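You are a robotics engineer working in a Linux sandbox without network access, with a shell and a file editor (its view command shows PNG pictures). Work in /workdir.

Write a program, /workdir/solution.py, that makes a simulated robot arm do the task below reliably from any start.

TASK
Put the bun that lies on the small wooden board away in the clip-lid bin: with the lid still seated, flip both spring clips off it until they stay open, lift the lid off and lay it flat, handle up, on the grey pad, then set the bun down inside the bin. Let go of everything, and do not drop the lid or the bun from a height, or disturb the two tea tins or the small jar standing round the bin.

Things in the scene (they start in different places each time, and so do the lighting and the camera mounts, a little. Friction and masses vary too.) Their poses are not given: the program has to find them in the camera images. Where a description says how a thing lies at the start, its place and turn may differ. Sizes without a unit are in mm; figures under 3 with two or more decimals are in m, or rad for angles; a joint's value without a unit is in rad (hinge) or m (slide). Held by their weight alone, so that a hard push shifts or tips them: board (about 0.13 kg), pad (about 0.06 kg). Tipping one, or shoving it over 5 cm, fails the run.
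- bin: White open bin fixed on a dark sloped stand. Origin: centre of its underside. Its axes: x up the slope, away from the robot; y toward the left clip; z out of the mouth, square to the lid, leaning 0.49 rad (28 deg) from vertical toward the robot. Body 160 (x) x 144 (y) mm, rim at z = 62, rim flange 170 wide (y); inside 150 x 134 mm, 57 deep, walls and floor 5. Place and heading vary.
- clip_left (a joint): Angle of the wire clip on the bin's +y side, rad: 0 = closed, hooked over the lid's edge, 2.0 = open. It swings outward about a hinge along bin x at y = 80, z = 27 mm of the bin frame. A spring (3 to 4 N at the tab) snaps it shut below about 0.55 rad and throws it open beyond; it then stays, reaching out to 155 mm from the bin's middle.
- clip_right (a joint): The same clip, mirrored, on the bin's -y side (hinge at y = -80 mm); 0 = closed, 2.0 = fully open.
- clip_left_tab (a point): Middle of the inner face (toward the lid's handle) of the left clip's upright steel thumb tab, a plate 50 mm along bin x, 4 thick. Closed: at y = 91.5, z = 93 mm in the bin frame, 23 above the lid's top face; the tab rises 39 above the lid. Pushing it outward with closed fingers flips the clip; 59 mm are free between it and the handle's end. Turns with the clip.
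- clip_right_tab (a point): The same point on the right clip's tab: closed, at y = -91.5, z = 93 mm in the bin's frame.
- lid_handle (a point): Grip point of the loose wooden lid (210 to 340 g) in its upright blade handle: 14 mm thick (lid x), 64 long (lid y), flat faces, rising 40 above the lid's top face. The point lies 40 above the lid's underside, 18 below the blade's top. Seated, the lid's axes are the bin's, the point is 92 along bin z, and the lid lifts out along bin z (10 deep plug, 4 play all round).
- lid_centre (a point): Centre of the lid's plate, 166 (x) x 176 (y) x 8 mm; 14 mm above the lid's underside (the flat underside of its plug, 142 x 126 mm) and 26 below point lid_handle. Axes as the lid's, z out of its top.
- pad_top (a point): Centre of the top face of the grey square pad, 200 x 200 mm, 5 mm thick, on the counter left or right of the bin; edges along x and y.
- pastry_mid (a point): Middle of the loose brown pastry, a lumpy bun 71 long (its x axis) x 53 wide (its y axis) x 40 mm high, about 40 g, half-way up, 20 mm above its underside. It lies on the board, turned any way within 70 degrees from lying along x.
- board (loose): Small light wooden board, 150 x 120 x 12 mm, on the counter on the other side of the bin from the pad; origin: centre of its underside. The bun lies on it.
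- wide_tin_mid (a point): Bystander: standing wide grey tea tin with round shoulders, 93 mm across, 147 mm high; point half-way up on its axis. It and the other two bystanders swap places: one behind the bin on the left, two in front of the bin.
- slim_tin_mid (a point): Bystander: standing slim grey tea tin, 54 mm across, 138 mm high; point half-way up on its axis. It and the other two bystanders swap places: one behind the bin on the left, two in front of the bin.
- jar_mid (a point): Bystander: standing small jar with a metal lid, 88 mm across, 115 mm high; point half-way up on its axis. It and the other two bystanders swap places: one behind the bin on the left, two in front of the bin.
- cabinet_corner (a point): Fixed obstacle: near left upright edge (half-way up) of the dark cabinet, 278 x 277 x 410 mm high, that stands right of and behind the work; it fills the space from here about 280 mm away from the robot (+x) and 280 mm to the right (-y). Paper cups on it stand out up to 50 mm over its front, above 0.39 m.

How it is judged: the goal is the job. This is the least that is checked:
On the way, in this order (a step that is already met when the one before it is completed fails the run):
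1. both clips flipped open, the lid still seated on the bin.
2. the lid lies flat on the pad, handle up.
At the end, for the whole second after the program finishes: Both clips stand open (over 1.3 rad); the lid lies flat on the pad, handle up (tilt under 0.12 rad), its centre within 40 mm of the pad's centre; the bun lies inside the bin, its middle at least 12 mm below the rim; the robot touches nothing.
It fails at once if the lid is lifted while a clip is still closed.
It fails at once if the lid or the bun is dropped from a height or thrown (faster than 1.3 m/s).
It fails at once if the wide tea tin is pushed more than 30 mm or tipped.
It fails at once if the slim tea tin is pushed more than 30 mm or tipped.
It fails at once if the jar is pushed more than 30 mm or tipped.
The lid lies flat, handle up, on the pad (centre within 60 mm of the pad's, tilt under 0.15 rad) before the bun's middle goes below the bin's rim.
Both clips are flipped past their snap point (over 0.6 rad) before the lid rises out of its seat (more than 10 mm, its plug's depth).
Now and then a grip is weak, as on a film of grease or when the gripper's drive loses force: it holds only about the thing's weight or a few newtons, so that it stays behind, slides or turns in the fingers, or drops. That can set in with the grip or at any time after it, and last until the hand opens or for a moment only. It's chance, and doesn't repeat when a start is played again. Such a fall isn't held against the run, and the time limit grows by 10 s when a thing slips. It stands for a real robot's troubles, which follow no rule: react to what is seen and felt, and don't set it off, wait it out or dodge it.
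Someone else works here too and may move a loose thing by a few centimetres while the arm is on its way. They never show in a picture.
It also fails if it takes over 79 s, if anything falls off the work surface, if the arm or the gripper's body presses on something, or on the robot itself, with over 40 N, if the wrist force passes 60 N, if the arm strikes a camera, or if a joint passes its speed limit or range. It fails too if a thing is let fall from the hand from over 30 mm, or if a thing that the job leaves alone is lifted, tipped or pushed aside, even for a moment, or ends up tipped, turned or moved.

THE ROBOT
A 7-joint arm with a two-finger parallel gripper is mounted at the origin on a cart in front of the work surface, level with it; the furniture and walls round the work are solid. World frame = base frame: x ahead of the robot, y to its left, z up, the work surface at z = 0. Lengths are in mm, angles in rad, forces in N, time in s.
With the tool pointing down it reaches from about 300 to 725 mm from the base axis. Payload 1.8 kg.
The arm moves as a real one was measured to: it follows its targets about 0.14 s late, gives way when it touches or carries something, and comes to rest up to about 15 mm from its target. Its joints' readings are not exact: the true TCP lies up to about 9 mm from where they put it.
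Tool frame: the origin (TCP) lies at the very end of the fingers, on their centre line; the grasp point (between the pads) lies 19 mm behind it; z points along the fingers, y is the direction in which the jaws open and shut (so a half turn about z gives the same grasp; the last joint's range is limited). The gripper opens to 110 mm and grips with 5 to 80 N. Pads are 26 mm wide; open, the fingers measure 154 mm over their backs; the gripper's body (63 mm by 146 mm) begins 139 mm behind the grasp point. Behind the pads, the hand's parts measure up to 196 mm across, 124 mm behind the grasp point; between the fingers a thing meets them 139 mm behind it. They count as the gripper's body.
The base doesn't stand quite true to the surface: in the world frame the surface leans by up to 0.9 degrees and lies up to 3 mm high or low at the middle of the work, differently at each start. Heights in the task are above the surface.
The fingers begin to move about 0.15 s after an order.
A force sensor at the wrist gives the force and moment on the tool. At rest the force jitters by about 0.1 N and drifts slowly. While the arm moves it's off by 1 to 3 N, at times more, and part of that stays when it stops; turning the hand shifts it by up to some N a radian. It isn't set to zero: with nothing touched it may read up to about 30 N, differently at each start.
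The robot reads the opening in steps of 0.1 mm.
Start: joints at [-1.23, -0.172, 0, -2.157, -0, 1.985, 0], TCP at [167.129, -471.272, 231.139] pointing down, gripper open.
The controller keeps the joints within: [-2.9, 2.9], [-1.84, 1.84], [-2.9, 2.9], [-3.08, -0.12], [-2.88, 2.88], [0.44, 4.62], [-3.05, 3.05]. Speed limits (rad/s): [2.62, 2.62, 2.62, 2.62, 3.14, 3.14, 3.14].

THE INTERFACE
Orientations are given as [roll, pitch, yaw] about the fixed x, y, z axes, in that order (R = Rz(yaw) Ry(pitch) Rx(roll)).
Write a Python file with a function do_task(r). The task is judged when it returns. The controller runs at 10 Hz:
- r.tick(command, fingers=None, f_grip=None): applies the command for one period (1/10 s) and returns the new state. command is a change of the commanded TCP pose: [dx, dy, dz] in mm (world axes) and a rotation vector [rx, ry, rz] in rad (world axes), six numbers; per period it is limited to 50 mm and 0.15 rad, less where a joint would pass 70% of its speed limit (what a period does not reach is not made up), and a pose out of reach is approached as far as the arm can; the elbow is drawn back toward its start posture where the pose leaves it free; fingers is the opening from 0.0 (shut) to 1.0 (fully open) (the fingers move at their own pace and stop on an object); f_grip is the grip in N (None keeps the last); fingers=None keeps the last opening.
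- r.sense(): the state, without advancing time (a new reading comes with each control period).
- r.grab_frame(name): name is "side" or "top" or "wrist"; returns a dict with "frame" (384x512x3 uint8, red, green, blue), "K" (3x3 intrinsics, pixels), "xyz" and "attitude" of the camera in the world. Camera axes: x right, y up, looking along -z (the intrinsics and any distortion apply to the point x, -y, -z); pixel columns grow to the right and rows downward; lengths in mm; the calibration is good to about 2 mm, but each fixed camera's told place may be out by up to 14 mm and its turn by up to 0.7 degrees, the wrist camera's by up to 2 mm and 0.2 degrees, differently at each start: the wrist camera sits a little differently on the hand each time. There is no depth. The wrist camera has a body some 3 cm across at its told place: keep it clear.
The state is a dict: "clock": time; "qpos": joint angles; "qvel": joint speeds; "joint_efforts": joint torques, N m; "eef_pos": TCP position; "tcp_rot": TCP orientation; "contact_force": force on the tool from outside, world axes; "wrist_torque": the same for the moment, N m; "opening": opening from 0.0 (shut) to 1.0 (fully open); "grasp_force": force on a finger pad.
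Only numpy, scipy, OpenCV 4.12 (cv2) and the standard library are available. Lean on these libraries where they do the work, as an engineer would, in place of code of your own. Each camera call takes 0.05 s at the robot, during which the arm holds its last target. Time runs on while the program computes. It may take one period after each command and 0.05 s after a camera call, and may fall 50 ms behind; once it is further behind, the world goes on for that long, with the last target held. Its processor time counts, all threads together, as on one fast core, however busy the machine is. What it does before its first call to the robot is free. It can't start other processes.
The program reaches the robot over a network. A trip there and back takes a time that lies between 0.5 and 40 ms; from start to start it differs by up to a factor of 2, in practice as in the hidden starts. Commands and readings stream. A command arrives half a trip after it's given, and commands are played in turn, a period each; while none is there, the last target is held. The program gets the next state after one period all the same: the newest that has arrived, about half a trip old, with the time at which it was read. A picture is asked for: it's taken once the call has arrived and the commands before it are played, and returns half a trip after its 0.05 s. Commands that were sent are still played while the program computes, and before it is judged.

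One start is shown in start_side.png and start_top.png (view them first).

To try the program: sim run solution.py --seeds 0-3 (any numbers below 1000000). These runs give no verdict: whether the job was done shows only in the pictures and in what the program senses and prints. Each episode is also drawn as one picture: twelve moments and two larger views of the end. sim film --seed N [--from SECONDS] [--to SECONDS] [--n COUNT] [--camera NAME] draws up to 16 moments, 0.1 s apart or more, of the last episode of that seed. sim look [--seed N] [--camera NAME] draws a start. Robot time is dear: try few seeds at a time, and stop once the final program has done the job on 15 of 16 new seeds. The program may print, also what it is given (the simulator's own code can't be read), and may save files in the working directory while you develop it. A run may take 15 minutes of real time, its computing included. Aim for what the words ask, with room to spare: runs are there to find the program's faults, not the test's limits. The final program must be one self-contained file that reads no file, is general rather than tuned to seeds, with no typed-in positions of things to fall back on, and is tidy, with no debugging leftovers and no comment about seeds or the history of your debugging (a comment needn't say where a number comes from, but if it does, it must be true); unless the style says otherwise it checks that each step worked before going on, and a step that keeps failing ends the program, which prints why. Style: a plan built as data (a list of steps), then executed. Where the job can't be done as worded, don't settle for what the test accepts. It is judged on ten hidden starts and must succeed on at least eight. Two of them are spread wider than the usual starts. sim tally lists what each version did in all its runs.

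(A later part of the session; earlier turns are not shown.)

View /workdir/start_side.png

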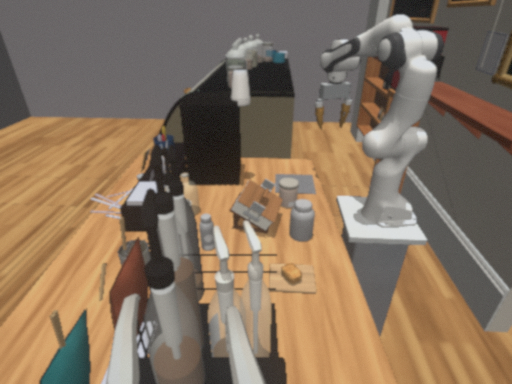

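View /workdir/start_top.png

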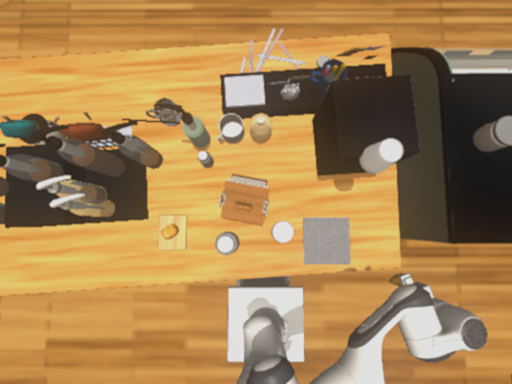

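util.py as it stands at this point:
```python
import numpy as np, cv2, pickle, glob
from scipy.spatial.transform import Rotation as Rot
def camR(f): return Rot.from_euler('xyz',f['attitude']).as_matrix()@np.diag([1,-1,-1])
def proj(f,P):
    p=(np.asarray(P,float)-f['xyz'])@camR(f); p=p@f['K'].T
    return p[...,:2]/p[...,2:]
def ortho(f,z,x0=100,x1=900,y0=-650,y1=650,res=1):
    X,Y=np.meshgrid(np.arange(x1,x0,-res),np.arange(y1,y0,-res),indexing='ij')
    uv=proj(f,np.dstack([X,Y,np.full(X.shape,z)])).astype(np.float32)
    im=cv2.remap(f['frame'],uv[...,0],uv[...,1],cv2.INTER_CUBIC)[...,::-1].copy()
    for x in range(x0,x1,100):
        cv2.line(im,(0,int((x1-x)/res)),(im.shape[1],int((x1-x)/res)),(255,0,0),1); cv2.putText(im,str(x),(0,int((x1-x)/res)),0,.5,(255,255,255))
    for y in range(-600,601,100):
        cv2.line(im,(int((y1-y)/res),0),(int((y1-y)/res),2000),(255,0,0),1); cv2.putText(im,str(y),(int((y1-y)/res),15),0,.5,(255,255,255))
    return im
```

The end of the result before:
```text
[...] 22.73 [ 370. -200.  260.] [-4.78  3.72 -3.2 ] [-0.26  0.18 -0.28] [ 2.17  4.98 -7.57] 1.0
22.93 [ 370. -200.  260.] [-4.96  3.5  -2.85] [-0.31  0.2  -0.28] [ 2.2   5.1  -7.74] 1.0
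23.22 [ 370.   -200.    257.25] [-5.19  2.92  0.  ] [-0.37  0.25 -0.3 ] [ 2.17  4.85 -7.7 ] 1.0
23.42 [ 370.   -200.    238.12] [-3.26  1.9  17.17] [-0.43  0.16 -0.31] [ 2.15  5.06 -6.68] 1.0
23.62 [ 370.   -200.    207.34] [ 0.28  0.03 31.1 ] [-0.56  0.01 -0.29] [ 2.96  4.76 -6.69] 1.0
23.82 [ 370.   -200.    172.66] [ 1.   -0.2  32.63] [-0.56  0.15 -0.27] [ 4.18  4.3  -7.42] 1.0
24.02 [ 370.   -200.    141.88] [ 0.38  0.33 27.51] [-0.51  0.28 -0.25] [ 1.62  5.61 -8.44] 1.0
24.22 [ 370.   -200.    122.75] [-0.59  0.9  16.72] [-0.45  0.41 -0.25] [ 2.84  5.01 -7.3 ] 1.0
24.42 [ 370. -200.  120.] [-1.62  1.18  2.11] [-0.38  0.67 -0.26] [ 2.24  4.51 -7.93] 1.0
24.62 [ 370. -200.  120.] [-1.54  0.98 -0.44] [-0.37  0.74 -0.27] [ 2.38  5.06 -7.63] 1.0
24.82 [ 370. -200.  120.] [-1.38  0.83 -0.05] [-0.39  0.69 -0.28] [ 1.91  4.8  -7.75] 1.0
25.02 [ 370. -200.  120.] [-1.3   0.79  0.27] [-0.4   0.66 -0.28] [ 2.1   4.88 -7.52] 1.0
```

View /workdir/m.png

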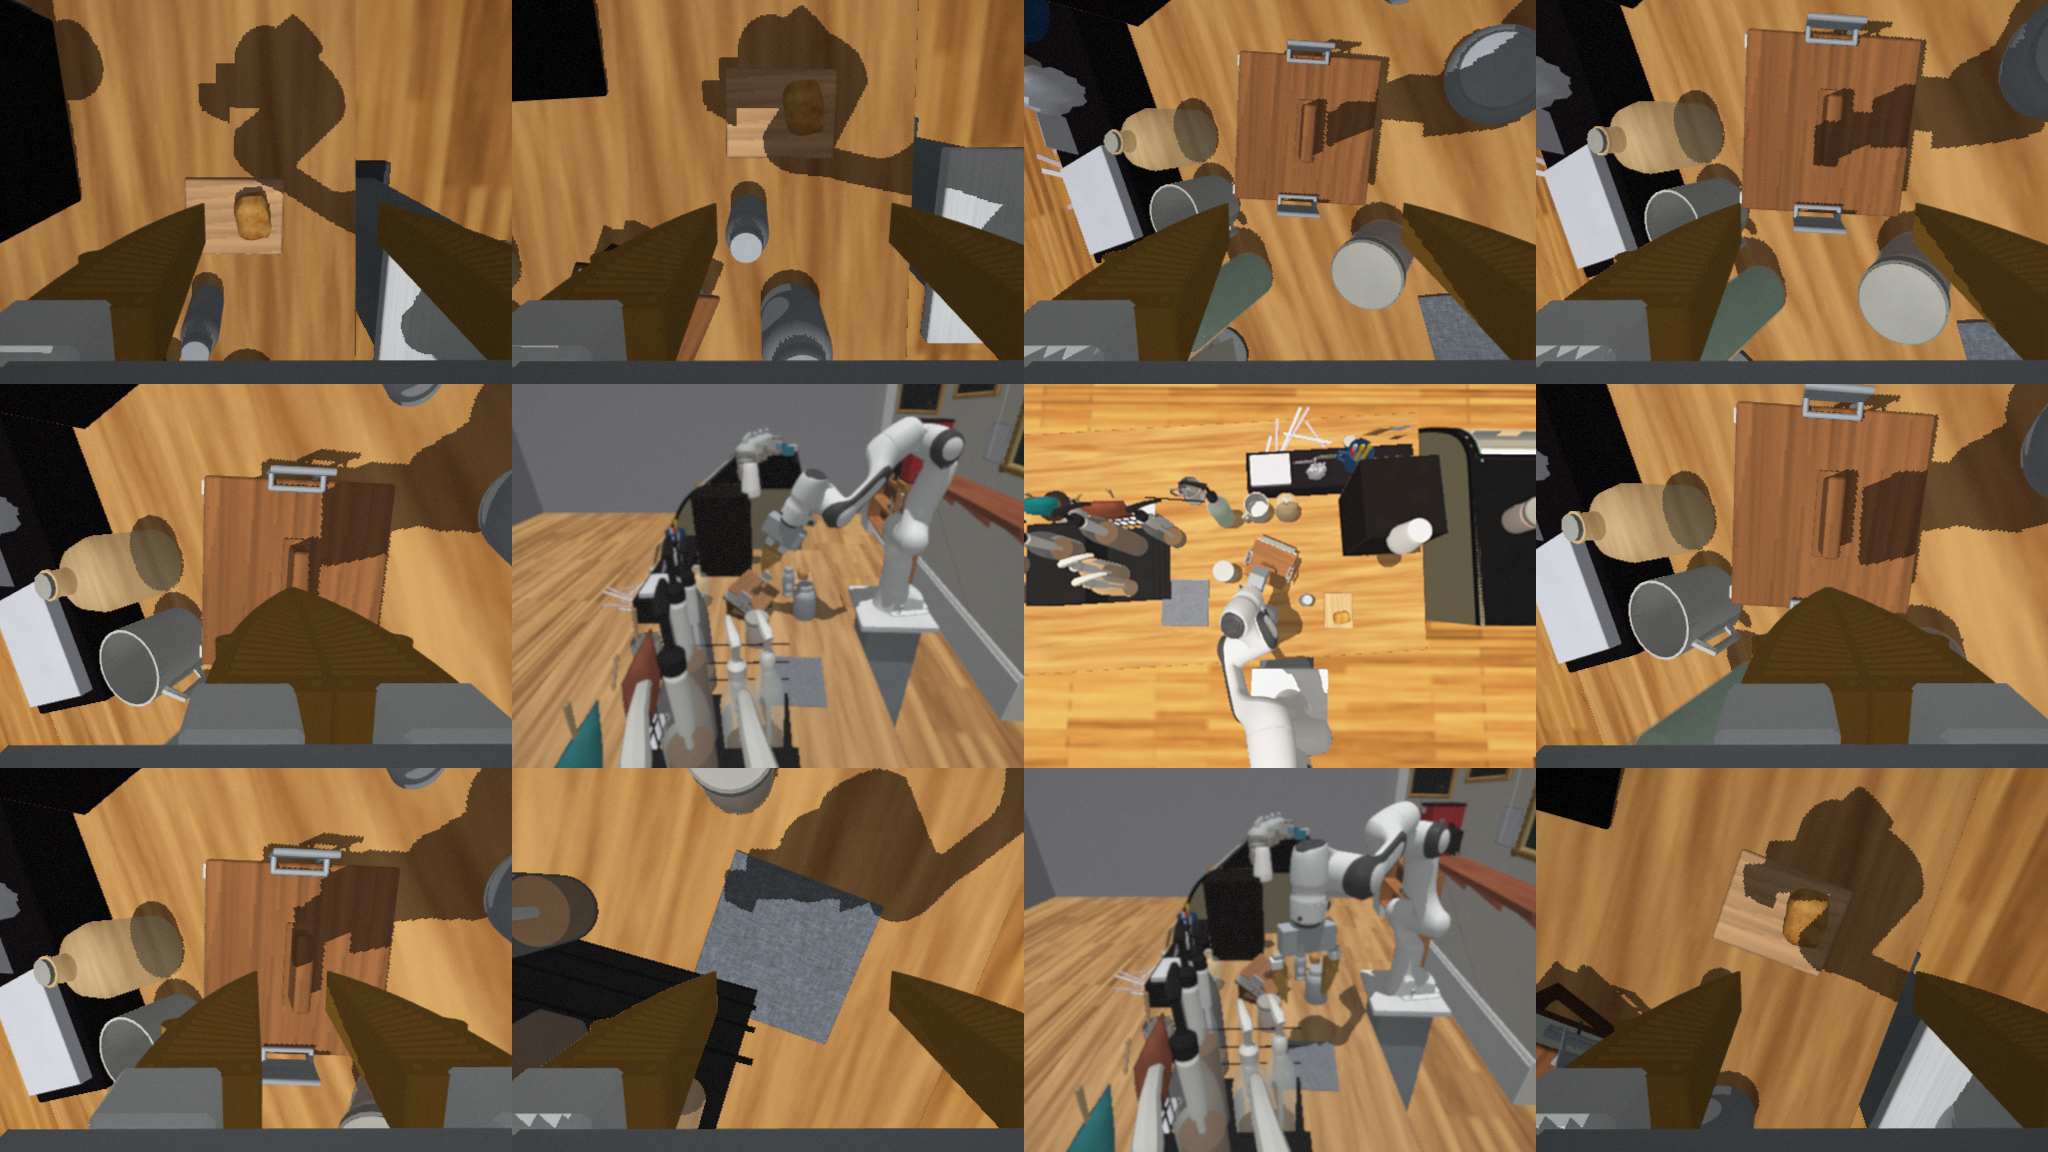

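```bash
cd /workdir; cat > a2.py <<'E'
from util import *
log,shots=pickle.load(open('d/survey.pkl','rb'))
S={t:f for t,n,f,s in shots if n=='wrist'}
def ch(im):
    L=np.log(cv2.GaussianBlur(im.astype(np.float32),(0,0),0.8)+2)
    a=L[...,0]-L[...,1]; b=L[...,1]-L[...,2]
    g=lambda v,lo,hi:cv2.cvtColor(np.clip((v-lo)/(hi-lo)*255,0,255).astype(np.uint8),cv2.COLOR_GRAY2BGR)
    return [im[...,::-1],g(a,0.1,0.7),g(b,0.1,1.1),g(a-0.6*b,-0.3,0.4)]
cv2.imwrite('m.png',np.vstack([np.hstack(ch(S[t]['frame'])) for t in 'dbij']))
rows=[]
for i in [11,20,23,25,37,8,16,42]:
    im=cv2.imread(f'pics/look_{i}.png')[110:280,120:420,::-1]
    rows.append(cv2.resize(np.hstack(ch(im)),None,fx=1.5,fy=1.5))
cv2.imwrite('m2.png',np.vstack(rows))
cv2.imwrite('m3.png',np.hstack([cv2.resize(S['d']['frame'][0:260,180:420,::-1],None,fx=4,fy=4,interpolation=cv2.INTER_CUBIC),cv2.resize(S['g']['frame'][70:330,180:420,::-1],None,fx=4,fy=4,interpolation=cv2.INTER_CUBIC)]))
E
python3 a2.py
```

View /workdir/m.png

View /workdir/m2.png

View /workdir/m3.png

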